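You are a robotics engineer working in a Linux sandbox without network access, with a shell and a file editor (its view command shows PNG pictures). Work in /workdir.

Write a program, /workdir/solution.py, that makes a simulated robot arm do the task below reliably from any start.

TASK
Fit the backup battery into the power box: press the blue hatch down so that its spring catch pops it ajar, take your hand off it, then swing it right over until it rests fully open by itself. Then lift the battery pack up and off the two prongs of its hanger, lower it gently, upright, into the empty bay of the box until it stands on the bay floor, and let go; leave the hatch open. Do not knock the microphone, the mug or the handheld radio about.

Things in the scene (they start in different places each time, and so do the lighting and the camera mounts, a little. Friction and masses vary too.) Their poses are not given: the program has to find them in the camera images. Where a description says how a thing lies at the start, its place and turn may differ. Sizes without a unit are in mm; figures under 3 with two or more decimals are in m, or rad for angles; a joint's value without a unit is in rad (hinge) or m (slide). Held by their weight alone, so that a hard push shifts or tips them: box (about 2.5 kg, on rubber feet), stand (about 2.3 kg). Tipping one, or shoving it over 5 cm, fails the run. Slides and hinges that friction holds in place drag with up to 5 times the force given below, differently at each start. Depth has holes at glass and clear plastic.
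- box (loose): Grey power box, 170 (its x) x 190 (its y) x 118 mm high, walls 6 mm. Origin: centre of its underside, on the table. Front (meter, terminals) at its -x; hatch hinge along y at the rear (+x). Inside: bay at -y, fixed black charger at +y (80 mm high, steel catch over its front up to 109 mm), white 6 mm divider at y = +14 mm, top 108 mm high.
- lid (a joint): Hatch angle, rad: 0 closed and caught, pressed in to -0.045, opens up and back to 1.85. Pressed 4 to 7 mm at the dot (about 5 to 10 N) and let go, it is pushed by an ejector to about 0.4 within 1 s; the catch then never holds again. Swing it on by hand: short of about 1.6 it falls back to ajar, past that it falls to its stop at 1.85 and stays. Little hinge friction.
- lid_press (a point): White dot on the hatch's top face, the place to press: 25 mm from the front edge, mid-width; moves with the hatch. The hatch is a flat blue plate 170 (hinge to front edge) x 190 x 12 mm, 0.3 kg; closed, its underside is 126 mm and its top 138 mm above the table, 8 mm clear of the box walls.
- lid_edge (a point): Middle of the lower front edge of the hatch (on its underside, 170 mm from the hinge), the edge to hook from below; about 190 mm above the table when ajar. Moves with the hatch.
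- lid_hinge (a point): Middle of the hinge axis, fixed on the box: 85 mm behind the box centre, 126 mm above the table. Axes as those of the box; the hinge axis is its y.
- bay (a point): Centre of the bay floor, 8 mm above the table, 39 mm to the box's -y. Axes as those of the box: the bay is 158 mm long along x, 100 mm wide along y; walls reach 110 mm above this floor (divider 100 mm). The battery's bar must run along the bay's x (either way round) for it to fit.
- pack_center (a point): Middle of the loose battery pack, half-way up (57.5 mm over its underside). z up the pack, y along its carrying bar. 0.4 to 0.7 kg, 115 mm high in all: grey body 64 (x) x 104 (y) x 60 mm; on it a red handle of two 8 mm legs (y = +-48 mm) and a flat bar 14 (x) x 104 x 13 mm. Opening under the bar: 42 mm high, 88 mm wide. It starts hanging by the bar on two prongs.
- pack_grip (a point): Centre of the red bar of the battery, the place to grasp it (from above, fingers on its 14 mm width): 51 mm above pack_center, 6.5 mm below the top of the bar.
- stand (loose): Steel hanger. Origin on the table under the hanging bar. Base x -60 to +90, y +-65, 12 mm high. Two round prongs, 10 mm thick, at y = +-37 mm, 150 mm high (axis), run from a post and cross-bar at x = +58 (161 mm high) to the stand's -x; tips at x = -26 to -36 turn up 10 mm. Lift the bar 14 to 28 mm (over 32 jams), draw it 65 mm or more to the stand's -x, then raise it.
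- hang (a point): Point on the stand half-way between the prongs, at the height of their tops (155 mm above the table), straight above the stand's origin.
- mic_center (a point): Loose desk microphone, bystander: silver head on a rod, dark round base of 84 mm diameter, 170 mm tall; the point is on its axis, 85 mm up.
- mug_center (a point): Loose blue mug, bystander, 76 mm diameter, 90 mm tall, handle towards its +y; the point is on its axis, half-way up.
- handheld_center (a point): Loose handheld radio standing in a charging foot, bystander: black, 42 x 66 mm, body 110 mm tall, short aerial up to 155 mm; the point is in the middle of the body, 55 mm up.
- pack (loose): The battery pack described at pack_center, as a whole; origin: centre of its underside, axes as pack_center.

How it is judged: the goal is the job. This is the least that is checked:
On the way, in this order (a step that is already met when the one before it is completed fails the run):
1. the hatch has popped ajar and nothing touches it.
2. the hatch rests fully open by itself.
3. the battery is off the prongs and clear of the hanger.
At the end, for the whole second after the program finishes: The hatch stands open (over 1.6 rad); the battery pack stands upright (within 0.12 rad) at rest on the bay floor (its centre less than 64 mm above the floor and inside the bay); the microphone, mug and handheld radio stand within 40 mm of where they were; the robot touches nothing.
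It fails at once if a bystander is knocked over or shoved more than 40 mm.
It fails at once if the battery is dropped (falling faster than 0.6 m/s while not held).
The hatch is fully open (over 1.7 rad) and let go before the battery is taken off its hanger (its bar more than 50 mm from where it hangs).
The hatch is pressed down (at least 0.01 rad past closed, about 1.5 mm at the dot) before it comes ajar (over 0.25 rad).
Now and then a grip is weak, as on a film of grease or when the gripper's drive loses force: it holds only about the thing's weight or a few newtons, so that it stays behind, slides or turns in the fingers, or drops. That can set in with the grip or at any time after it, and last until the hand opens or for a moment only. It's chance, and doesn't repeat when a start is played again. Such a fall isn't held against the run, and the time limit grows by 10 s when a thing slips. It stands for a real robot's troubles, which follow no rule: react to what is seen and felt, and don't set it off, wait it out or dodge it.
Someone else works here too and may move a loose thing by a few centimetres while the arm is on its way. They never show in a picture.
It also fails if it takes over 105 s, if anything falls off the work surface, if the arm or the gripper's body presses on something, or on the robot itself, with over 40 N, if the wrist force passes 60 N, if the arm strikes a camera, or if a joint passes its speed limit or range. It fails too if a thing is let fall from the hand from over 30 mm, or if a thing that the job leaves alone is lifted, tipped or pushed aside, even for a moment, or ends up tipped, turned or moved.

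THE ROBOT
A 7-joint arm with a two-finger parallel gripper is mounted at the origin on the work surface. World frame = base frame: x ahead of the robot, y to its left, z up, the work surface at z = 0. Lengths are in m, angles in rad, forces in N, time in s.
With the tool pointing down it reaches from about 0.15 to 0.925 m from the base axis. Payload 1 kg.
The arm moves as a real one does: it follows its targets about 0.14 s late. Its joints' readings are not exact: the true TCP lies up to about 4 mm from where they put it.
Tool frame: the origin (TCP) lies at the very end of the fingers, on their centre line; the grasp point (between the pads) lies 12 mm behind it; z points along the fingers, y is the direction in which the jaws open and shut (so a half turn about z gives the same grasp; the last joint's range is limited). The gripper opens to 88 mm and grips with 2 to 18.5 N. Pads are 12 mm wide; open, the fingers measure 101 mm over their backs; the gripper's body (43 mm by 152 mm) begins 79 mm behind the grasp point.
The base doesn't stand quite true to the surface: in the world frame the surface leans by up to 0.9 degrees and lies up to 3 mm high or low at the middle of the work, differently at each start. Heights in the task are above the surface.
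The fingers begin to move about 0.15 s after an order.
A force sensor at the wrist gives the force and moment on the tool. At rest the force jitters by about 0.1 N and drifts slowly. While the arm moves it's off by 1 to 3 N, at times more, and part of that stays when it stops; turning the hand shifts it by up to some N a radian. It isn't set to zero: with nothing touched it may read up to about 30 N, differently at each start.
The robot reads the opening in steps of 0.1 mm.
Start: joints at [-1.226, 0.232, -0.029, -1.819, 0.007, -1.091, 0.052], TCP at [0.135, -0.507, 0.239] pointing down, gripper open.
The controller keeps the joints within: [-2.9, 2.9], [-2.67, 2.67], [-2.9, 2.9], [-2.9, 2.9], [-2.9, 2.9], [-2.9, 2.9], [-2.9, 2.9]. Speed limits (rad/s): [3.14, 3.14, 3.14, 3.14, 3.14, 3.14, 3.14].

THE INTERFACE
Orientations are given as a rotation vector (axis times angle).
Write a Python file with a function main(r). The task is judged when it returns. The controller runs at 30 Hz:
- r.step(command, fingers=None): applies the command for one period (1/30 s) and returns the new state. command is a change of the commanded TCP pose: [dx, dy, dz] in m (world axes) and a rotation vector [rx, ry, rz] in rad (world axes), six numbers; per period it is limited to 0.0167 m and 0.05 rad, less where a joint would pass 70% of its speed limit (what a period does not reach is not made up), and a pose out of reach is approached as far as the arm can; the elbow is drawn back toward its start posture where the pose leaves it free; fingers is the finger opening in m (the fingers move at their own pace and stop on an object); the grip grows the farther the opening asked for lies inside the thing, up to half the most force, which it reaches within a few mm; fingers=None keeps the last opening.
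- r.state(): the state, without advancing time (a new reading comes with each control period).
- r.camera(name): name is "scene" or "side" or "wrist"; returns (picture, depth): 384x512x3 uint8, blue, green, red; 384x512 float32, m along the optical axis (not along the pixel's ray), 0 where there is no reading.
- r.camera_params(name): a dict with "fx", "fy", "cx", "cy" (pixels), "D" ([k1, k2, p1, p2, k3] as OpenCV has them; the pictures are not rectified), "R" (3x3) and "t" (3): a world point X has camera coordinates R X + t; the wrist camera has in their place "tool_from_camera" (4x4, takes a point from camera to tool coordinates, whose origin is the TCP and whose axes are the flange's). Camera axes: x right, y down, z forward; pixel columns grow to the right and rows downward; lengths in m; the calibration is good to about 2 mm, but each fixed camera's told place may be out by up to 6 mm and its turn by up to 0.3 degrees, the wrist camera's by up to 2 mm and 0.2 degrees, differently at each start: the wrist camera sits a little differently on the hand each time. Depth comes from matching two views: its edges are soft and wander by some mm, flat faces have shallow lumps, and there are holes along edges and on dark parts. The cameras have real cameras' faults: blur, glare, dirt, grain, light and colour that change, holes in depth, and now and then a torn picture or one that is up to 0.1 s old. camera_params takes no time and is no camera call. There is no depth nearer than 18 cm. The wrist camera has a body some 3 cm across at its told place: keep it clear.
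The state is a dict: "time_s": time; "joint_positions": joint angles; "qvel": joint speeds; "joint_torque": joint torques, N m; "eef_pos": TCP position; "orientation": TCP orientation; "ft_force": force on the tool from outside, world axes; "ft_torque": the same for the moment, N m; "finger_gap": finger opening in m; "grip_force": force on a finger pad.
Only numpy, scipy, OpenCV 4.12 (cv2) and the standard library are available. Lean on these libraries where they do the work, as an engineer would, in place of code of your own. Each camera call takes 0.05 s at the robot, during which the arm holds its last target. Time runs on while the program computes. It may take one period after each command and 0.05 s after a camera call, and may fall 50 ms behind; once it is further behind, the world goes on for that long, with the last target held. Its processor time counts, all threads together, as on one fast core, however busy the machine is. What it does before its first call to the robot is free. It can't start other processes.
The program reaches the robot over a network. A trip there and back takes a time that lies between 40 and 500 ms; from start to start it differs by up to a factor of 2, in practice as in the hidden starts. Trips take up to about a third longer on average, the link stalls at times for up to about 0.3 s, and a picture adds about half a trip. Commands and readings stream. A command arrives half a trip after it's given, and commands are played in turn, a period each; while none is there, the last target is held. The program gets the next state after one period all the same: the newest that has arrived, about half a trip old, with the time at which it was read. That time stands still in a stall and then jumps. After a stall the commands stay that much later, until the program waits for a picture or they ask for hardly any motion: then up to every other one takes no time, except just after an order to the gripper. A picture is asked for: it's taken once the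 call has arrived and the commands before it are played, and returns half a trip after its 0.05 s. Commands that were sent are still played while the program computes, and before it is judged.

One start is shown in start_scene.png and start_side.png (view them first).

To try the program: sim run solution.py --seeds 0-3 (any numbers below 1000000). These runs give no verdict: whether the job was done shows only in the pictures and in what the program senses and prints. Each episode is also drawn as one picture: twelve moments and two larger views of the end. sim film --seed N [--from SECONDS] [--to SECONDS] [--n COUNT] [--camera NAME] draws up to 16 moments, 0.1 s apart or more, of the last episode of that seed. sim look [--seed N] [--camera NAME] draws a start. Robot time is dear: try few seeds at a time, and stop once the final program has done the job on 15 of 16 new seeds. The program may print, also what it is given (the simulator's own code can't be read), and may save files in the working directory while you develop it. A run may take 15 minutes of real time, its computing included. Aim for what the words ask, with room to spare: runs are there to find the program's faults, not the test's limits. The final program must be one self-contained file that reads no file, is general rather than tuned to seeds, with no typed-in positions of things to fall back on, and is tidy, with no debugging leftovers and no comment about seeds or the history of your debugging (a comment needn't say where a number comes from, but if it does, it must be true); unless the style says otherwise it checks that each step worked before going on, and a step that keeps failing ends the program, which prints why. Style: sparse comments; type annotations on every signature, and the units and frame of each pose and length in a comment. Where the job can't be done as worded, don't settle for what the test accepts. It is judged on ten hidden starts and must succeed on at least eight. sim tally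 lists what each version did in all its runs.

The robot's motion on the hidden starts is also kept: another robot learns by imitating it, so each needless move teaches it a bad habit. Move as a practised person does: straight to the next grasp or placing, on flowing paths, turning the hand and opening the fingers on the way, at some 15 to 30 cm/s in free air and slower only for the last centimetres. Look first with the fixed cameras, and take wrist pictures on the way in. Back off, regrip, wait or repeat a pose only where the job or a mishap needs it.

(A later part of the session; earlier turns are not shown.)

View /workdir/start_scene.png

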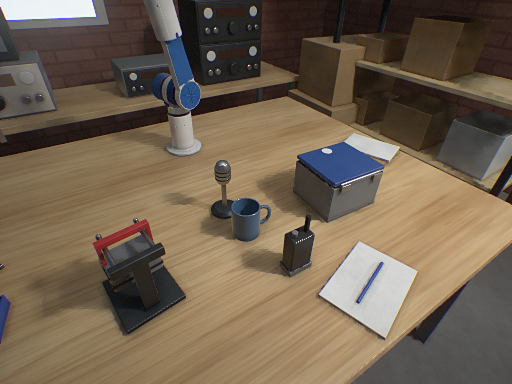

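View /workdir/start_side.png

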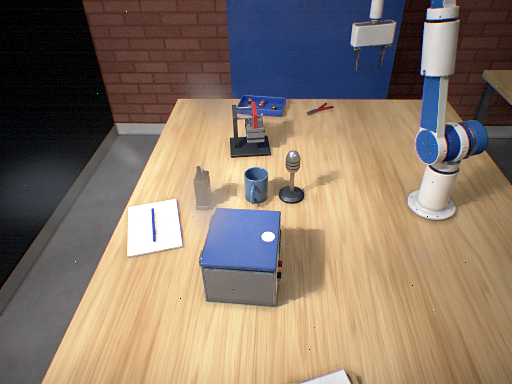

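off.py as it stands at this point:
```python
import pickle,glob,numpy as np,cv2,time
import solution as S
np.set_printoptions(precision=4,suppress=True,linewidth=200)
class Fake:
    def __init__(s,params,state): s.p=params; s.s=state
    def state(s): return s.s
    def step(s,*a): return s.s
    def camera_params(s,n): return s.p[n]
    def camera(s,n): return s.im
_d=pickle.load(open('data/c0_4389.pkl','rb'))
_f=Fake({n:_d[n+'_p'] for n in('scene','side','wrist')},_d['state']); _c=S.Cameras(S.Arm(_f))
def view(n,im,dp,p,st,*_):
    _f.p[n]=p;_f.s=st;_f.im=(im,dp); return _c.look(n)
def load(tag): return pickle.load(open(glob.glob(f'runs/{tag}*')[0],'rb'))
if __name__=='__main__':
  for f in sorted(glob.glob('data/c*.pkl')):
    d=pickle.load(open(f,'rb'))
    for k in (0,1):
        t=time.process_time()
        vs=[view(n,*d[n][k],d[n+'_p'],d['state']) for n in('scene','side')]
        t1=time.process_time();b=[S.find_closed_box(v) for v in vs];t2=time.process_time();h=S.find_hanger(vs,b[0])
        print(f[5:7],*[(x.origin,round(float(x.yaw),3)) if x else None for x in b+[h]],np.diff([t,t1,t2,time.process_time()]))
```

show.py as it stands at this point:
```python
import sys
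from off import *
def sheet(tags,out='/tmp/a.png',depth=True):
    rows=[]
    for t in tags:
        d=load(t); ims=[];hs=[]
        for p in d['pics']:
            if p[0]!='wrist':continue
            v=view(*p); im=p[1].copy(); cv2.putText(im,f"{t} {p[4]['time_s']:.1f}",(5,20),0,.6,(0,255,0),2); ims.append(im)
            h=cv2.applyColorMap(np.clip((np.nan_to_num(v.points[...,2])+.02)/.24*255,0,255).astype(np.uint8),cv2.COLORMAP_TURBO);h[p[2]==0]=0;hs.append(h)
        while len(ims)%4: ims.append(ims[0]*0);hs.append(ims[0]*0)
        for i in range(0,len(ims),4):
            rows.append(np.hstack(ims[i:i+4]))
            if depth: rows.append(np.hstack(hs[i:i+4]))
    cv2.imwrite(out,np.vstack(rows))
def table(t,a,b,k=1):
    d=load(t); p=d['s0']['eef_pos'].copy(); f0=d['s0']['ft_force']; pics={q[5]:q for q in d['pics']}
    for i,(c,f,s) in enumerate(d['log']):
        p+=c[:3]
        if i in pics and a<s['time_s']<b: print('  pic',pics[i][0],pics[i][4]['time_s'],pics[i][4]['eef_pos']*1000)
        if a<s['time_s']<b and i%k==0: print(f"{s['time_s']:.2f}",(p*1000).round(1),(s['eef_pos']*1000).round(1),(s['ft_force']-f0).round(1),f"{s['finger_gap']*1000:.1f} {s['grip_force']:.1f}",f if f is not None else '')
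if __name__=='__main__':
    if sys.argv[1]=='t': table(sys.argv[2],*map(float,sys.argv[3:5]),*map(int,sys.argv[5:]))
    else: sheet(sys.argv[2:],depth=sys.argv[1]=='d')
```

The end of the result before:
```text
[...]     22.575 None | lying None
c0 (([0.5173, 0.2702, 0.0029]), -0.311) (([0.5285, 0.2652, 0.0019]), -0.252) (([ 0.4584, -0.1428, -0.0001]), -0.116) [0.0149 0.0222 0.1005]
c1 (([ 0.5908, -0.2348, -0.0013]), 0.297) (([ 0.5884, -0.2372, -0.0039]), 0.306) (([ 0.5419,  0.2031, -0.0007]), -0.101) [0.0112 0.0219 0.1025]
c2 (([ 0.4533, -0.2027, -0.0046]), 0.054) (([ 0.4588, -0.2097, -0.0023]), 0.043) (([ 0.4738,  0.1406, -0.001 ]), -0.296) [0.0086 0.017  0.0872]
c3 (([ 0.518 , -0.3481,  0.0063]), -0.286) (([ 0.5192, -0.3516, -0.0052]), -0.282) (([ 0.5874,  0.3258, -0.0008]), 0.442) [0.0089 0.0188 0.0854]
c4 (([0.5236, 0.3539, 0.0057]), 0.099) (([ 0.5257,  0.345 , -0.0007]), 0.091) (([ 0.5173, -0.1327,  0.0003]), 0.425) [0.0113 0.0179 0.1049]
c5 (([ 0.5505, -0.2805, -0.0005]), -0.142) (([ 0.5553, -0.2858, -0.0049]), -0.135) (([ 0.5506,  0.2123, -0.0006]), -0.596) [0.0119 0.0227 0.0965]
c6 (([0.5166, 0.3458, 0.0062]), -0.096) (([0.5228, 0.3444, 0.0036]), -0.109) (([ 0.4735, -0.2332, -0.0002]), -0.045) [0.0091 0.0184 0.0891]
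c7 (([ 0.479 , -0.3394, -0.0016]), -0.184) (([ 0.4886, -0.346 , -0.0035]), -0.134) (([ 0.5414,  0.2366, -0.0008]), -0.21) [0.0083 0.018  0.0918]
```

```bash
cd /workdir; cat > t6.py <<'E'
from off import *
o=[]
for t in ('007','011','013'):
    d=load(t)
    for p in d['pics']:
        if p[0]=='wrist' and .012<p[4]['finger_gap']<.02:
            o.append(cv2.resize(p[1][100:330,200:400],None,fx=2,fy=2)); v=view(*p); print(t,p[4]['time_s'],p[4]['eef_pos'],S.table_z(S.table_plane(v),p[4]['eef_pos']))
cv2.imwrite('/tmp/a.png',np.hstack(o))
E
python3 t6.py; python3 show.py t 011 14.2 18.3 3
```

View /tmp/a.png

```text
007 13.9083 [0.4707 0.1371 0.1659] -0.0032337195468810174
007 17.8833 [ 0.4306 -0.2249  0.2364] -0.0065794544864909935
011 14.1833 [0.471  0.1371 0.1659] -0.0032071737384904656
011 18.1583 [ 0.4305 -0.2248  0.2364] -0.006634123133331246
013 15.475 [0.5834 0.3231 0.1742] 0.004997868153886326
  pic wrist 14.1833 [470.964  137.1341 165.9061]
14.28 [468.8 138.5 165.8] [471.  137.2 166. ] [-2.7 -1.6 -5.8] 13.9 9.2 
14.38 [462.3 140.5 165.8] [471.1 137.3 166.1] [-2.8 -1.6 -5.8] 13.9 9.2 
14.48 [453.7 143.1 165.8] [470.9 137.4 166.2] [-2.8 -1.7 -6.2] 13.9 9.2 
14.58 [445.1 145.7 165.8] [469.2 138.5 166.9] [-2.2 -2.1 -5.5] 13.9 9.2 
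14.68 [436.5 148.4 165.8] [463.  140.3 166.7] [-2.7 -2.3 -6. ] 13.9 9.2 
14.78 [427.9 151.  165.8] [453.8 142.8 166.4] [-2.8 -2.3 -5.9] 13.9 9.2 
14.88 [419.3 153.7 165.8] [445.2 145.4 166.4] [-3.4 -1.8 -5.2] 13.9 9.2 
14.98 [410.7 156.3 165.8] [436.6 148.1 166.4] [-2.8 -1.8 -5.6] 13.9 9.2 
15.08 [402.1 159.  167.1] [428.  150.7 166.4] [-3.2 -2.5 -5.6] 13.9 9.2 
15.18 [396.  160.8 174. ] [419.4 153.3 166.3] [-2.4 -1.3 -5. ] 13.9 9.2 
15.28 [394.7 161.3 188.7] [410.8 155.9 166.4] [-3.3 -2.  -6. ] 13.9 9.2 
15.38 [394.7 161.3 210.6] [402.2 158.4 168.1] [-2.2 -1.3 -6.2] 13.9 9.2 
15.48 [394.7 160.8 237.1] [395.7 159.7 175. ] [-2.7 -1.5 -6.4] 13.9 9.2 
15.58 [395.  156.9 260.8] [392.9 159.7 188.8] [-4.1 -1.  -5.2] 13.9 9.3 
15.68 [395.9 146.9 276.5] [393.1 159.9 210.1] [-2.  -1.4 -6.9] 13.9 9.2 
15.78 [397.3 130.2 284.4] [393.9 159.5 235.7] [-2.4 -1.7 -6.1] 13.9 9.2 
15.88 [399.1 108.4 286.2] [394.8 156.2 259. ] [-2.7 -1.6 -5.4] 13.9 9.2 
15.98 [401.   85.5 286.2] [395.6 147.1 275.1] [-2.  -2.5 -5.5] 13.9 9.2 
16.08 [403.   62.5 286.2] [396.9 130.5 283.3] [-3.7 -0.5 -7.1] 13.9 9.2 
16.18 [404.9  39.6 286.2] [398.9 108.6 286. ] [-2.4 -2.6 -5.8] 13.9 9.2 
16.28 [406.8  16.6 286.2] [401.8  85.4 286.8] [-1.9 -1.9 -4.6] 13.9 9.2 
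16.38 [408.7  -6.3 286.2] [403.4  62.1 286.6] [-3.2 -1.5 -5.2] 13.9 9.2 
16.48 [410.7 -29.3 286.2] [404.6  39.  286.6] [-2.9 -1.4 -6.4] 13.9 9.2 
16.58 [412.6 -52.2 286.2] [405.7  15.9 286.3] [-3.4 -0.5 -5.1] 13.9 9.2 
16.68 [414.5 -75.2 286.2] [407.7  -7.1 286.4] [-2.2 -1.3 -5.6] 13.9 9.2 
16.78 [416.5 -98.1 286.2] [409.6 -30.  286.5] [-2.  -0.4 -6.2] 13.9 9.2 
16.88 [ 418.4 -121.1  286.2] [411.3 -52.8 286.5] [-2.7  0.4 -6.8] 13.9 9.2 
16.98 [ 420.3 -144.   286.2] [413.2 -75.7 286.5] [-2.9 -0.9 -5.9] 13.9 9.2 
17.08 [ 422.2 -167.   286.2] [415.1 -98.5 286.5] [-2.3  0.9 -4.5] 13.9 9.2 
17.18 [ 424.2 -189.3  285.6] [ 417.  -121.4  286.5] [-1.9  0.9 -6.5] 13.9 9.2 
17.28 [ 426.  -207.4  280.5] [ 419.1 -144.3  286.5] [-1.8 -0.7 -7.7] 13.9 9.2 
17.38 [ 427.7 -218.6  268.2] [ 421.1 -167.1  286.5] [-2.3 -1.1 -6.1] 13.9 9.2 
17.48 [ 429.  -223.5  252.7] [ 422.9 -189.1  285.5] [-1.6 -0.3 -6.3] 13.9 9.2 
17.58 [ 429.8 -224.5  241.4] [ 424.8 -207.3  280.2] [-2.4 -0.4 -5.2] 13.9 9.2 
17.68 [ 430.  -224.5  236.8] [ 427.2 -219.3  269. ] [-1.  -0.3 -4.4] 13.9 9.2 
17.78 [ 430.1 -224.5  236.2] [ 428.2 -225.1  254.6] [-1.7  0.2 -6. ] 13.9 9.2 
  pic wrist 18.1583 [ 430.5111 -224.7718  236.3912]
18.19 [ 430.4 -224.5  236. ] [ 430.5 -224.8  236.3] [-1.7 -0.4 -5.7] 13.9 9.2 
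18.29 [ 433.4 -224.6  233.5] [ 430.3 -225.   236.2] [-1.8  0.1 -5.4] 13.9 9.2
```

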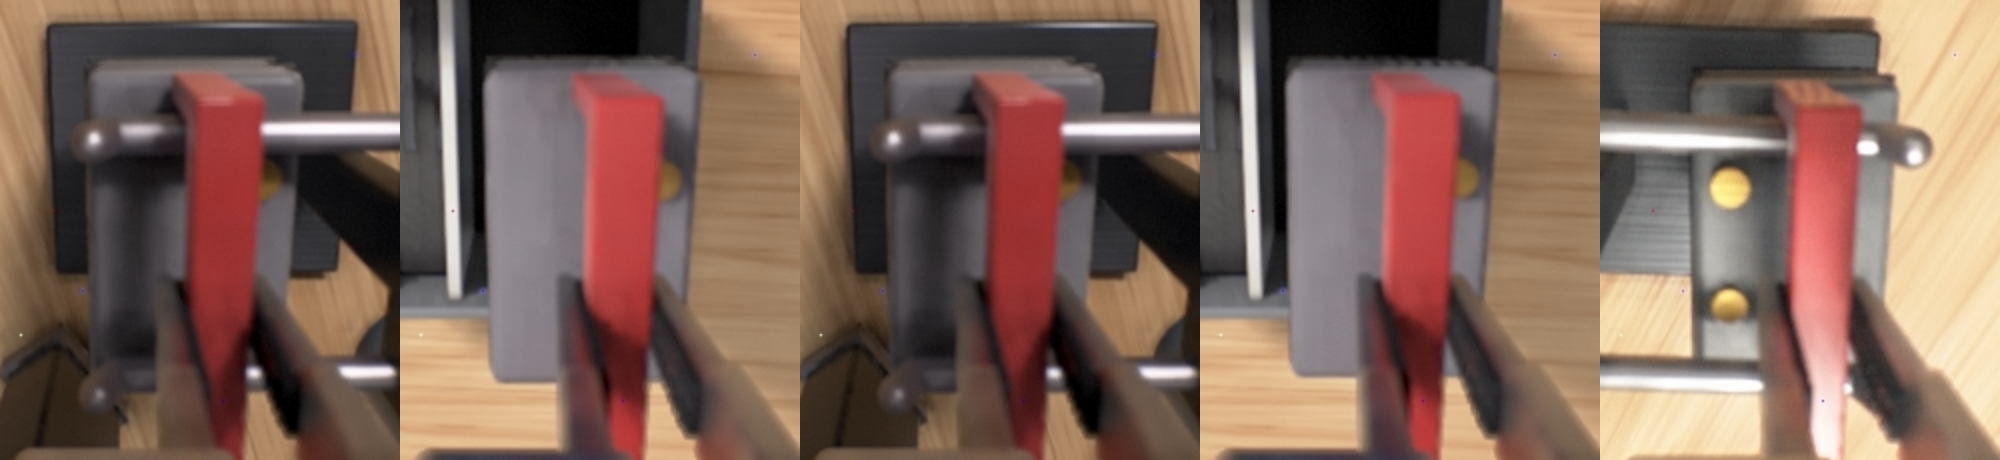

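```bash
cd /workdir; echo "{1987:('dist',.10),1065:('dist',.055),5611:('weak',.0141),3869:('z',.2)}" > inject.txt; sim run dev.py --seeds 0-3
```

```text
seed 0: ran (31.5 s, 0.13 s of it while the program computed)
  peaks (forces smoothed over 0.04 s; joint_speed as a share of its limit): {'wrist_N': 11.98, 'joint_speed': 0.39}
  printed:
    0.4 find_closed_box [ 518.4 -348.7    6.3] -0.290
    0.5 find_hanger [586.7 326.3  -0.8] 0.438
    2.8 find_closed_box [ 516.5 -353.5   -0.7] -0.279
    5.8 hatch_angle 0.3803
    5.8 find_open_box [ 513.7 -351.    -0.7] -0.282
    11.8 hatch_angle 1.7903
    12.1 find_pack [583.8 323.8  57.3] 0.479
    14.2 sag_in_hand 0.0006
    INJECT 16.025 [0.5119 0.2493 0.2898]
    Trying again: the battery slipped from the fingers.
    17.6 find_pack None
    17.6 find_lying_pack None
    19.3 find_pack [478.7 130.3   2.7] 0.698
    20.3 find_pack [479.5 129.3   3.2] 0.691
    22.5 sag_in_hand 0.0007
    26.0 find_open_box [ 515.8 -351.7   -0.7] -0.279
    26.0 sag_in_hand 0.0007
    29.9 find_pack [ 502.  -390.6    7.4] 1.328
    30.1 hatch_angle 1.7931
    Done: the battery stands in the bay and the hatch is open.
    saved 016_1987 t 30.15
seed 1: ran (34.69 s, 0.13 s of it while the program computed)
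  peaks (forces smoothed over 0.04 s; joint_speed as a share of its limit): {'wrist_N': 11.19, 'joint_speed': 0.36}
  printed:
    0.5 find_closed_box [ 591.1 -233.6   -1.1] 0.291
    0.5 find_hanger [542.5 204.3  -1. ] -0.131
    3.4 find_closed_box [ 586.9 -239.1   -1.4] 0.292
    6.2 hatch_angle 0.3924
    6.2 find_open_box [ 581.9 -238.    -1.4] 0.291
    11.4 hatch_angle 1.8576
    11.7 find_pack [537.4 204.2  51.8] 3.018
    13.8 sag_in_hand 0.0003
    INJECT 14.7417 [0.4821 0.2114 0.1694]
    Trying again: the battery slipped from the fingers.
    16.1 find_pack None
    16.1 find_lying_pack [410.6 224.9   0.7] 2.858
    The battery lies on its side: standing it up.
    23.1 find_pack [438.7 213.7   0.6] 2.976
    23.9 find_pack [439.1 214.8   0.1] 2.985
    26.2 sag_in_hand 0.0004
    29.9 find_open_box [ 584.  -238.5   -1.4] 0.296
    29.9 sag_in_hand 0.0005
    33.1 find_pack [ 594.6 -277.8    7. ] 1.887
    33.3 hatch_angle 1.8541
    Done: the battery stands in the bay and the hatch is open.
    saved 017_1065 t 33.3333
seed 2: ran (27.86 s, 0.12 s of it while the program computed)
  peaks (forces smoothed over 0.04 s; joint_speed as a share of its limit): {'wrist_N': 14.1, 'joint_speed': 0.33}; upsets: ['box was moved 19 mm at 5.4 s']
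  printed:
    0.5 find_closed_box [514.3 272.9   2.9] -0.296
    0.6 find_hanger [ 458.5 -143.3   -0.2] -0.107
    4.7 find_closed_box [521.5 258.4   2.7] -0.255
    8.0 hatch_angle 0.3767
    8.0 find_open_box [536.  252.2   2.7] -0.259
    13.4 hatch_angle 1.7988
    13.8 find_pack [ 460.3 -148.6   51.3] 3.041
    16.0 sag_in_hand 0.0220
    The grip is weak: gripping again.
    18.3 sag_in_hand 0.0010
    22.5 find_open_box [536.8 251.    2.7] -0.254
    22.5 sag_in_hand 0.0011
    26.2 find_pack [523.9 209.7  10.1] 1.332
    26.5 hatch_angle 1.7987
    Done: the battery stands in the bay and the hatch is open.
    saved 015_5611 t 26.4833
seed 3: ran (23.65 s, 0.12 s of it while the program computed)
  peaks (forces smoothed over 0.04 s; joint_speed as a share of its limit): {'wrist_N': 14.2, 'joint_speed': 0.4}; upsets: ['box was moved 25 mm at 2.4 s']
  printed:
    0.6 find_closed_box [ 451.5 -203.1   -4.6] 0.057
    0.6 find_hanger [473.6 140.6  -0.9] -0.301
    3.3 find_closed_box [ 442.5 -187.    -4.7] 0.062
    6.5 hatch_angle 0.3630
    6.5 find_open_box [ 439.9 -185.    -4.7] 0.058
    11.6 hatch_angle 1.7986
    11.9 find_pack [471.  137.9  48.8] 2.839
    14.1 sag_in_hand 0.0014
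    18.1 find_open_box [ 441.8 -186.    -4.7] 0.058
    18.1 sag_in_hand 0.0014
    INJECT 18.85 [ 0.4448 -0.2255  0.1953]
    Trying again: the battery slipped from the fingers.
    21.0 find_pack [ 431.7 -226.6    3.3] 1.664
    22.0 find_pack [ 432.  -227.3    2.9] 1.662
    22.3 hatch_angle 1.8070
    Done: the battery stands in the bay and the hatch is open.
    saved 014_3869 t 22.2667
seed 0 drawn, picture: /workdir/pics/film_26_0.png
seed 1 drawn, picture: /workdir/pics/film_26_1.png
seed 2 drawn, picture: /workdir/pics/film_26_2.png
seed 3 drawn, picture: /workdir/pics/film_26_3.png
4 run
```

```bash
cd /workdir; sim film --seed 1 --from 15.5 --to 27 --n 16 --camera side; python3 show.py t 017 18.3 22.3 3
```

View /workdir/pics/film_26_1.png

```bash
cd /workdir; sim tally; sed -n '/^# -* the job/,$p' solution.py
```

```text
picture: /workdir/pics/part_1_1.png
18.34 [306.4 255.3   9. ] [306.7 254.9  21.8] [-3.5 10.9  0.4] 36.0 0.0 
18.44 [306.4 255.3   8.7] [306.5 254.8  15.1] [-4.2 10.8  0.5] 36.0 0.0 0.0
18.54 [306.4 255.3   8.7] [306.3 254.5  10.7] [-4.3 10.5  0.3] 36.0 0.0 
18.64 [306.4 255.3   8.7] [306.3 254.5   9.3] [-3.7 10.4  0.1] 36.0 0.0 
18.74 [306.4 255.3   8.7] [306.2 254.4   9.1] [-3.9 10.5  0. ] 30.8 0.0 
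18.84 [306.4 255.3   8.7] [305.4 254.3   8.9] [-7.5 10.8  0.9] 14.2 1.2 
18.94 [305.4 255.6   8.7] [306.  254.5   8.9] [-4.3 10.7  0.4] 12.7 9.2 
19.04 [300.5 257.    9.2] [306.  254.4   9. ] [-4.5 10.5 -0. ] 12.7 9.2 
19.14 [296.1 258.3  13.2] [305.9 254.5   9. ] [-2.8  9.7 -1.6] 12.7 9.2 
19.24 [297.1 258.   21.1] [304.  255.8   9. ] [-2.1 10.1 -1.8] 12.7 9.2 
19.34 [300.1 257.1  29.5] [298.7 257.1  10.8] [-3.7 10.6 -3.3] 12.7 9.3 
19.44 [303.8 256.   37.6] [295.7 256.9  16.6] [-3.6 10.5 -3.7] 13.1 9.3 
19.54 [308.1 254.8  45.5] [296.8 256.1  24.7] [-4.   9.6 -3.9] 13.7 9.2 
19.64 [312.9 253.4  52.9] [300.7 255.9  33.4] [-4.7  9.8 -2.9] 14.4 9.2 
19.74 [318.2 251.8  60. ] [305.3 255.   41.7] [-3.9  9.8 -3.5] 15.1 9.3 
19.84 [324.1 250.1  66.6] [310.2 253.7  49.4] [-3.3 10.  -3.7] 15.7 9.2 
19.94 [330.4 248.3  72.7] [315.5 252.1  56.7] [-3.6 10.4 -3.6] 16.2 9.2 
20.04 [337.2 246.3  78.3] [321.2 250.4  63.5] [-4.3 10.8 -3.6] 16.6 9.4 
20.14 [344.3 244.2  83.3] [327.1 248.5  69.7] [-4.  10.8 -3.8] 16.9 10.6 
20.24 [351.8 242.   87.8] [333.6 246.5  75.5] [-3.8 10.9 -4.3] 17.1 10.7 
20.34 [359.6 239.7  91.6] [340.8 244.6  81. ] [-3.4 10.5 -4.4] 16.8 10.7 
20.44 [367.7 237.4  94.8] [348.  242.4  85.6] [-2.9 11.1 -5.4] 16.5 11.2 
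20.54 [376.  235.   97.4] [355.4 240.1  89.8] [-3.6 10.8 -5.2] 15.3 12.0 
20.64 [384.4 232.5  99.3] [363.1 238.   93.9] [-5.3 10.8 -5.7] 13.5 12.1 
20.74 [393.  230.  100.5] [371.2 235.9  96.8] [-4.7 10.3 -5.6] 13.2 11.8 
20.84 [401.6 227.5 101. ] [380.7 233.5  99.2] [-3.9 10.4 -5.2] 13.2 11.9 
20.94 [410.2 225.  100.8] [389.  230.8 100.5] [-4.2 10.5 -5.7] 13.2 11.9 
21.04 [418.8 222.5 100. ] [397.4 228.2 101.1] [-4.4 10.3 -5.1] 13.2 11.9 
21.14 [425.5 220.6  99.1] [406.  225.8 101.3] [-4.2 10.7 -6.2] 13.2 11.9 
21.24 [427.7 219.9  98.7] [414.6 223.3 100.7] [-4.3 10.3 -5.8] 13.2 11.9 
21.34 [427.8 219.9  98.7] [422.3 221.   99.8] [-3.8 10.5 -5.6] 13.2 11.9 
21.44 [427.8 219.9  98.7] [426.8 219.6  99.2] [-3.7 10.2 -5.5] 13.2 11.9 
21.54 [427.8 219.9  98.7] [427.7 219.   99. ] [-4.  10.7 -5.4] 13.2 11.9 0.05
21.64 [427.8 219.9  98.7] [427.7 218.9  99. ] [-3.9 10.8 -5.1] 13.2 11.9 
21.74 [427.8 219.9  98.7] [427.7 218.9  99. ] [-4.3 10.7 -5.4] 13.2 11.9 
21.84 [427.8 219.9  98.7] [428.4 219.3  99.5] [-4.2 10.6  0.4] 18.3 0.0 
21.94 [427.8 219.9  99.2] [429.9 219.9 100.2] [-4.2 10.4  0.2] 34.9 0.0 
22.04 [427.8 219.9 103.1] [429.9 219.8 100.2] [-4.  10.5 -0. ] 47.8 0.0 
22.14 [427.8 219.9 113.5] [429.9 219.7 100.2] [-3.9 10.7 -0.2] 49.8 0.0 
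22.24 [427.8 219.5 131. ] [428.7 219.  101.6] [-3.4 10.6 -0.1] 50.0 0.0
```

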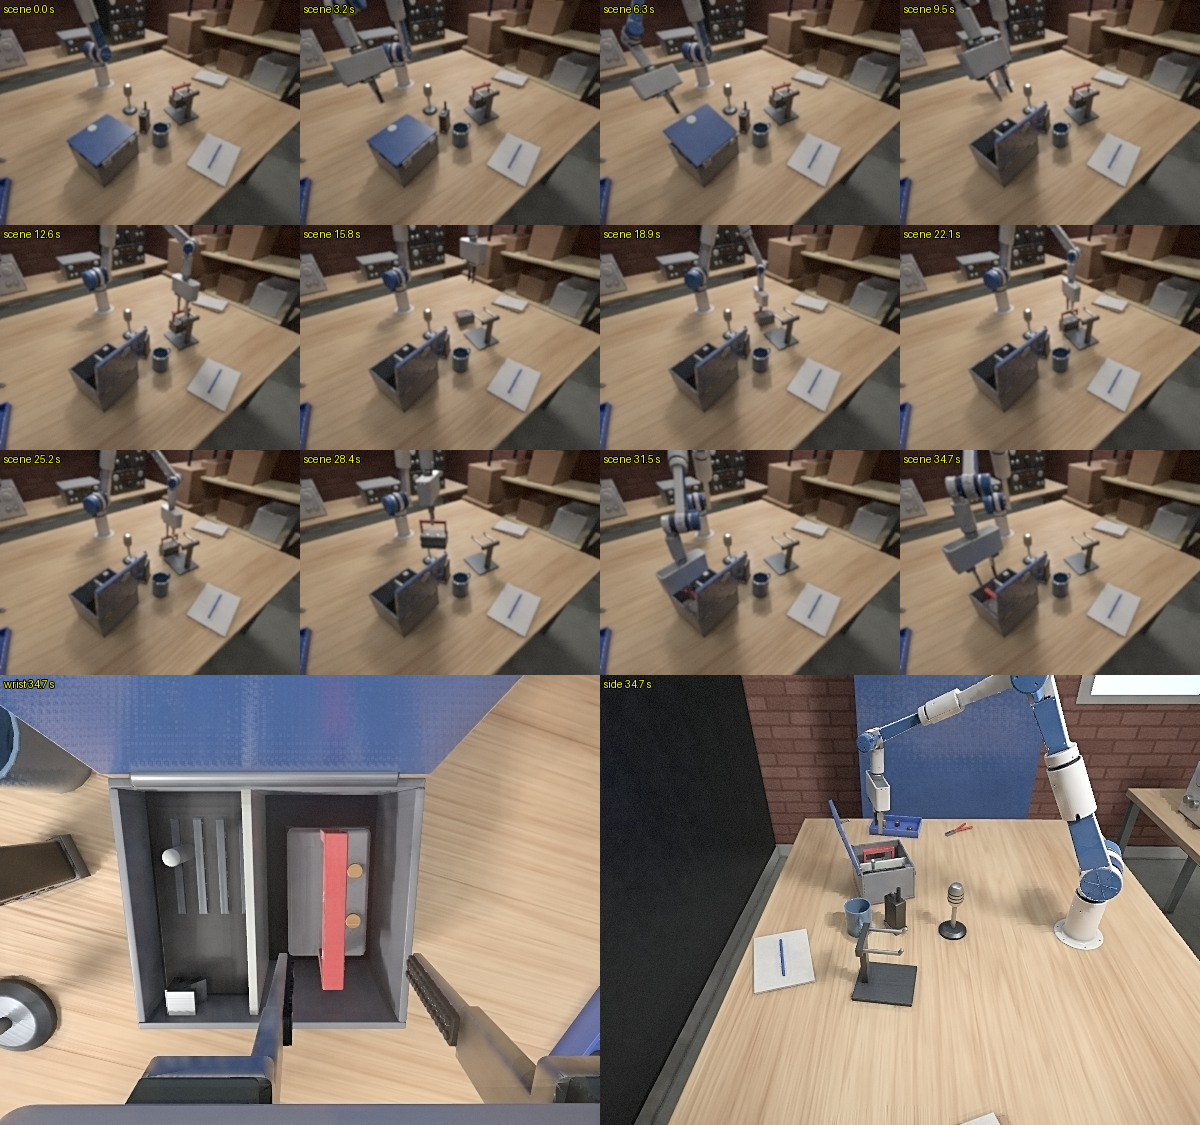

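```text
version 1, cap.py: 8 runs, on seeds 0-7; peak wrist force 0 N, highest fall 0 mm, largest shift of a thing to be left alone 0 mm
version 2, dev.py: 2 runs, on seeds 0-1; peak wrist force 12 N, highest fall 0 mm, largest shift of a thing to be left alone 0 mm
version 3, dev.py: 8 runs, on seeds 2-7; peak wrist force 25 N, highest fall 0 mm, largest shift of a thing to be left alone 0 mm
version 4, dev.py: 4 runs, on seeds 0-3; peak wrist force 49 N, highest fall 166 mm, largest shift of a thing to be left alone 20 mm
version 5, dev.py: 4 runs, on seeds 0-3; peak wrist force 14 N, highest fall 151 mm, largest shift of a thing to be left alone 0 mm
The program as it stands hasn't run.
# ---------------------------------------------------------------- the job

def hook_pose(box: Frame, angle: float) -> Array:
    """The hand pose (world frame) at which the shut fingers bear the hatch at `angle`."""
    overlap, half_finger = 0.025, 0.006  # m
    # The edge rides on the fingers' side until the hatch is steeper than they are, then on their tips.
    slope = max(angle, np.pi / 2 - HOOK_TILT)
    tip = LID_SIZE[0] * np.exp(1j * angle) - (overlap + 1j * half_finger) * np.exp(1j * slope)
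    return box.pose(HINGE_X - tip.real, 0, HINGE_Z + tip.imag, tilt=HOOK_TILT)


def past_hatch(box: Frame, near: Array, far: Array) -> list[Via]:
    """A via that keeps the way between two hand poses (world frame) in front of the open hatch."""
    a, b = box.local(near[:3]), box.local(far[:3])
    if abs(b[1]) < 0.17:
        return []
    share = (np.copysign(0.15, b[1]) - a[1]) / (b[1] - a[1])
    pose = near + share * (far - near)
    pose[:3] -= box.axes()[:, 0] * max(0.0, box.local(pose[:3])[0] - 0.005)
    return [Via(pose, 0.07)]


class Job:
    def __init__(self, robot: Any) -> None:
        self.arm = Arm(robot)
        self.cameras = Cameras(self.arm)
        self.box, self.stand, self.table = self.survey()

    def survey(self) -> tuple[Frame, Frame, Array]:
        """The box, the stand and the table's plane (world frame) from the fixed cameras."""
        box = None
        for _ in range(TRIES):
            views = [self.cameras.look("scene"), self.cameras.look("side")]
            box = box or find_closed_box(views[0]) or find_closed_box(views[1])
            stand = box and find_hanger(views, box)
            if stand:
                return box, stand, np.mean([table_plane(view) for view in views], axis=0)
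        raise StepFailed("the hanger was not found" if box else "the box was not found")

    def follow_box(self, view: View) -> bool:
        box = find_open_box(view, self.box)
        self.box = box or self.box
        return box is not None

    def pop_hatch(self) -> float:
        """Returns the angle at which the hatch stands ajar."""
        arm = self.arm
        for attempt in range(TRIES + 1):
            arm.move(Via(self.box.pose(DOT_X - 0.015, 0, LID_TOP + 0.11, tilt=PRESS_TILT)), fingers=0.0)
            box = find_closed_box(self.cameras.look("wrist"))
            if box is None:
                self.box = (find_closed_box(self.cameras.look("scene"))
                            or find_closed_box(self.cameras.look("side")) or self.box)
                continue
            self.box = box
            dot = box.pose(DOT_X, 0, LID_TOP, tilt=PRESS_TILT)
            arm.touch_down([Via(dot + [0, 0, 0.03, 0, 0], 0.02)], dot, PRESS_DEPTH, PRESS_FORCE + 2 * attempt)
            arm.move(Via(box.pose(DOT_X - 0.015, 0, 0.178, tilt=0.4), 0.02),
                     Via(box.pose(-0.118, 0, 0.185, tilt=HOOK_TILT)))
            for _ in range(3):
                view = self.cameras.look("wrist")
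                angle = hatch_angle(view, box)
                if angle is not None and angle > 0.28:
                    self.follow_box(view)
                    return angle
            print("The hatch has not popped.")
        raise StepFailed("the hatch could not be found and popped ajar")

    def swing_hatch(self, angle: float) -> None:
        arc = np.linspace(angle - 0.08, SWING_END, 16)
        speeds = np.interp(arc, [angle, angle + 0.3, SWING_END - 0.3, SWING_END], [0.08, 0.2, 0.2, 0.06])
        speeds[0] = 0.15
        self.arm.move(*[Via(hook_pose(self.box, a), 0.02, v) for a, v in zip(arc, speeds)])

    def hatch_is_open(self) -> bool:
        for name in ("scene", "side", "scene"):
            angle = hatch_angle(self.cameras.look(name), self.box)
            if angle is not None and angle > 1.74:
                return True
        return False

    def grip_frame(self, pack: Frame) -> Frame:
        """The pack's frame turned to the hand's heading: x along the bar, the nearer way to the box's x."""
        return Frame(pack.origin, wrap(pack.yaw + np.pi / 2, self.box.yaw, np.pi))

    def hover_pose(self, grip: Frame) -> Array:
        """The hand pose (world frame) from which the wrist camera sees the whole bar."""
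        pose = grip.pose(-0.022, 0, 0)
        pose[2] = table_z(self.table, pose) + HOVER_Z
        return pose

    def open_hatch(self) -> Frame:
        """Ends hovering over the hanger, and returns the grip frame expected there."""
        angle = self.pop_hatch()
        grip = self.grip_frame(Frame(self.stand.world([0, 0, HUNG_Z]), self.stand.yaw))
        hover = self.hover_pose(grip)
        for _ in range(TRIES):
            self.swing_hatch(angle)
            clear = self.box.pose(0.0, 0, 0.28, tilt=0.4)
            above = hover + np.r_[0.15 * (clear - hover)[:2], 0.04, 0, 0]
            self.arm.move(Via(clear, 0.08), *past_hatch(self.box, clear, above), Via(above, 0.06), Via(hover),
                          fingers=JAWS_OPEN)
            if self.hatch_is_open():
                return grip
            print("The hatch is not fully open.")
            self.arm.move(Via(self.box.pose(-0.15, 0, 0.26, tilt=PRESS_TILT)), fingers=0.0)
            view = self.cameras.look("wrist")
            self.follow_box(view)
            angle = hatch_angle(view, self.box)
            if angle is None or angle < 0.25:
                raise StepFailed("the hatch is neither open nor ajar")
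            angle = min(angle, 1.6)
            if angle < 0.8:
                self.arm.move(Via(self.box.pose(-0.118, 0, 0.185, tilt=HOOK_TILT)))
        raise StepFailed("the hatch does not stay open")

    def sight_pack(self, grip: Frame) -> Frame:
        """The grip frame as the wrist camera finds it, starting from the expected one."""
        arm = self.arm
        for _ in range(2 * TRIES):
            view = self.cameras.look("wrist")
            if pack := find_pack(view, grip.origin):
                grip = Frame(pack.origin, wrap(pack.yaw + np.pi / 2, grip.yaw, np.pi))
                if abs(grip.yaw - self.box.yaw) > 1.9:
                    grip = self.grip_frame(pack)
                off = self.hover_pose(grip) - arm.target
                if np.linalg.norm(off * PATH_SCALE) < 0.03:
                    self.follow_stand(pack)
                    return grip
                arm.move(Via(self.hover_pose(grip)))
            elif lying := find_lying_pack(view, grip.origin):
                print("The battery lies on its side: standing it up.")
                grip = self.stand_up(lying, view)
            else:
                views = [view, self.cameras.look("scene"), self.cameras.look("side")]
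                spot = red_spot(views, 0.022, lambda points: (np.linalg.norm((points - grip.origin)[:, :2], axis=1) < 0.3)
                                & (off_box(self.box, points) | (self.box.local(points)[:, 0] > -0.079)))
                if spot is not None:
                    grip = Frame(spot * [1, 1, 0], grip.yaw)
                    arm.move(Via(grip.pose(-0.04, 0, HOVER_Z + 0.06)))
        raise StepFailed("the battery was not found hanging, standing or on its side")

    def follow_stand(self, pack: Frame) -> None:
        """A hanging pack shows where the stand is now."""
        hung = abs(pack.origin[2] - table_z(self.table, pack.origin) - HUNG_Z) < 0.018
        if hung and np.linalg.norm((pack.origin - self.stand.origin)[:2]) < 0.12:
            self.stand = Frame(pack.origin - [0, 0, HUNG_Z], wrap(pack.yaw, self.stand.yaw, np.pi))

    def stand_up(self, lying: Frame, view: View) -> Frame:
        """Tip the pack over its bottom edge while the bar rolls between the pads; returns the grip frame."""
        arm = self.arm
        turn = self.grip_frame(lying).yaw - lying.yaw
        x, y, z = lying.local(view.cloud()).T
        behind = x[(x > -0.075) & (x < -0.01) & (np.abs(y) < 0.06) & (z > 0.008)]
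        drag = float(np.percentile(behind, 95)) + 0.08 if len(behind) > 30 else 0.0  # m, to make room
        at_hand = (np.abs(x - BAR_Z - drag / 2) < 0.08 + drag / 2) & (np.abs(y) < 0.03) & (z > 0.09)
        ahead = (x > PACK_HEIGHT + 0.01) & (x < PACK_HEIGHT + 0.025 + drag) & (np.abs(y) < 0.055) & (z > 0.03)
        if np.sum(at_hand | ahead) > 30:
            raise StepFailed("there is no room to stand the battery up")
        self.reach_bar(Via(lying.pose(BAR_Z, 0, HOVER_Z, turn), 0.04), Via(lying.pose(BAR_Z, 0, 0.05, turn)),
                       Via(lying.pose(BAR_Z, 0, 0.008, turn), speed=0.07), fingers=0.036)
        self.grip_bar()
        # The bar's outer lower corner keeps its place on the outer pad, 17 mm up from the TCP.
        corners = (PACK_HEIGHT + 0.025j) * np.exp(1j * np.linspace(0, np.pi / 2, 12))
        arm.move(*[Via(lying.pose(drag + c.real - 0.007, 0, c.imag - 0.017, turn), 0.008, 0.09) for c in corners])
        arm.hold(0.2)
        self.let_go()
        grip = Frame(lying.world([drag - BODY_WIDTH / 2, 0, 0]), lying.yaw + turn)
        arm.move(Via(grip.pose(0, 0, 0.15), 0.02), Via(self.hover_pose(grip)))
        return grip

    def holding(self) -> bool:
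        return 0.009 < self.arm.gap < 0.022

    def reach_bar(self, *vias: Via, fingers: float) -> None:
        """Bring the fingers, `fingers` m open, down astride the bar."""
        arm = self.arm
        at_rest = arm.force()[2]
        if not arm.move(*vias, fingers=fingers, stop=lambda: arm.force()[2] - at_rest > 7):
            arm.recoil()
            raise PackLost("the fingers met something on the way to the bar")

    def grip_bar(self) -> None:
        arm = self.arm
        arm.hold(1.2, fingers=0.0, until=lambda: arm.gap < 0.009 or self.holding() and arm.state["grip_force"] > 8)
        if not self.holding():
            raise PackLost("the fingers missed the bar")

    def pick(self, grip: Frame) -> None:
        """Grip the bar and lift the pack by LIFT."""
        arm = self.arm
        self.reach_bar(Via(grip.pose(0, 0, PACK_HEIGHT + 0.008), 0.012), Via(grip.pose(0, 0, GRIP_Z), speed=0.07),
                       fingers=JAWS_OPEN)
        for _ in range(TRIES):
            self.grip_bar()
            if arm.state["grip_force"] > 7:
                arm.move(Via(grip.pose(0, 0, GRIP_Z + LIFT), speed=0.08))
                sag = sag_in_hand(self.cameras.look("wrist"), arm) or 0.0
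                if self.holding() and sag < 0.005 and arm.state["grip_force"] > 7:
                    return
                arm.move(Via(grip.pose(0, 0, GRIP_Z + np.clip(sag if self.holding() else LIFT, 0, LIFT)), speed=0.08))
            print("The grip is weak: gripping again.")
            self.let_go()
            arm.move(Via(grip.pose(0, 0, GRIP_Z), speed=0.1))
        raise StepFailed("the grip on the bar keeps slipping")

    def let_go(self) -> None:
        if not self.arm.hold(1.5, fingers=JAWS_OPEN, until=lambda: self.arm.gap > 0.024):
            raise StepFailed("the fingers do not open")

    def carry(self) -> None:
        """Draw the lifted pack clear of the hanger and bring it over the bay."""
        arm, box = self.arm, self.box
        pose, vias = arm.target.copy(), []
        x, y, _ = self.stand.local(pose[:3])
        if -DRAW < x < 0.05 and abs(y) < 0.1:
            pose[:3] -= self.stand.axes()[:, 0] * (DRAW + x)
            vias.append(Via(pose.copy(), 0.012, 0.09))
        pose[2] = box.origin[2] + CARRY_Z + GRIP_Z
        over = box.pose(-0.015, BAY[1], CARRY_Z + GRIP_Z)
        vias += [Via(pose, 0.05), *past_hatch(box, over, pose), Via(over, 0.045),
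                 Via(box.pose(-0.012, BAY[1], 0.145 + GRIP_Z))]
        start, at_rest = arm.target.copy(), arm.force()

        def snagged() -> bool:
            on_prongs = bool(vias[0].speed < FAST) and arm.tcp[2] < start[2] + 0.01
            return on_prongs and np.linalg.norm((arm.force() - at_rest)[:2]) > 6

        if not arm.move(*vias, stop=lambda: not self.holding() or snagged()):
            if self.holding():
                arm.recoil()
                arm.move(Via(start, 0.005, 0.1), Via(start - [0, 0, 0.01, 0, 0], speed=0.05))
                raise PackLost("the battery caught on the hanger")
            raise PackLost("the battery slipped from the fingers")

    def place(self) -> None:
        """Lower the pack until it stands on the bay floor."""
        arm = self.arm
        for _ in range(TRIES):
            view = self.cameras.look("wrist")
            if not self.holding():
                raise PackLost("the battery slipped from the fingers")
            if not self.follow_box(view):
                continue
            z = GRIP_Z + (sag_in_hand(view, arm) or 0.0)
            floor = self.box.pose(0, BAY[1], BAY[2] + z)
            above = self.box.pose(0, BAY[1], 0.130 + z)
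            vias = [Via(above, 0.01), Via(floor + [0, 0, 0.04, 0, 0], speed=0.17)]
            landed = arm.touch_down(vias, floor, 0.001, felt=2.5,
                                    abort=lambda: not self.holding() or arm.state["grip_force"] < 0.3)
            if not landed:
                arm.hold(0.2)
            if not self.holding():
                raise PackLost("the battery slipped from the fingers")
            if landed:
                return
            print("The battery has not reached the bay floor.")
            arm.move(Via(np.r_[arm.target[:2], above[2] + 0.015, arm.target[3:]]))
        raise StepFailed("the battery could not be lowered to the bay floor")

    def back_off(self) -> Frame:
        """Let go and rise to where the wrist camera sees what is below; returns a grip frame there."""
        arm = self.arm
        self.let_go()
        pose = arm.target.copy()
        pose[2] = max(pose[2], table_z(self.table, pose) + HOVER_Z)
        arm.move(Via(pose))
        return Frame(pose[:3] * [1, 1, 0], pose[3])

    def in_bay(self, pack: Optional[Frame]) -> bool:
        if pack is None:
            return False
        offset = np.abs(self.box.local(pack.origin) - BAY)
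        return bool(np.all(offset < [0.03, 0.021, 0.006]))

    def run(self) -> None:
        grip = self.open_hatch()
        for _ in range(TRIES + 1):
            try:
                grip = self.sight_pack(grip)
                if self.in_bay(grip):
                    break
                self.pick(grip)
                self.carry()
                self.place()
                grip = self.back_off()
                if self.in_bay(find_pack(self.cameras.look("wrist"), grip.origin)):
                    break
                print("The battery is not seen standing in the bay.")
            except PackLost as reason:
                print(f"Trying again: {reason}.")
                grip = self.back_off()
        else:
            raise StepFailed("the battery does not stay in the fingers or in the bay")
        if not self.hatch_is_open():
            raise StepFailed("the battery is in the bay, but the hatch is not seen open")


def main(r: Any) -> None:
    try:
        Job(r).run()
        print("Done: the battery stands in the bay and the hatch is open.")
    except StepFailed as reason:
        print(f"Stopped: {reason}.")
```

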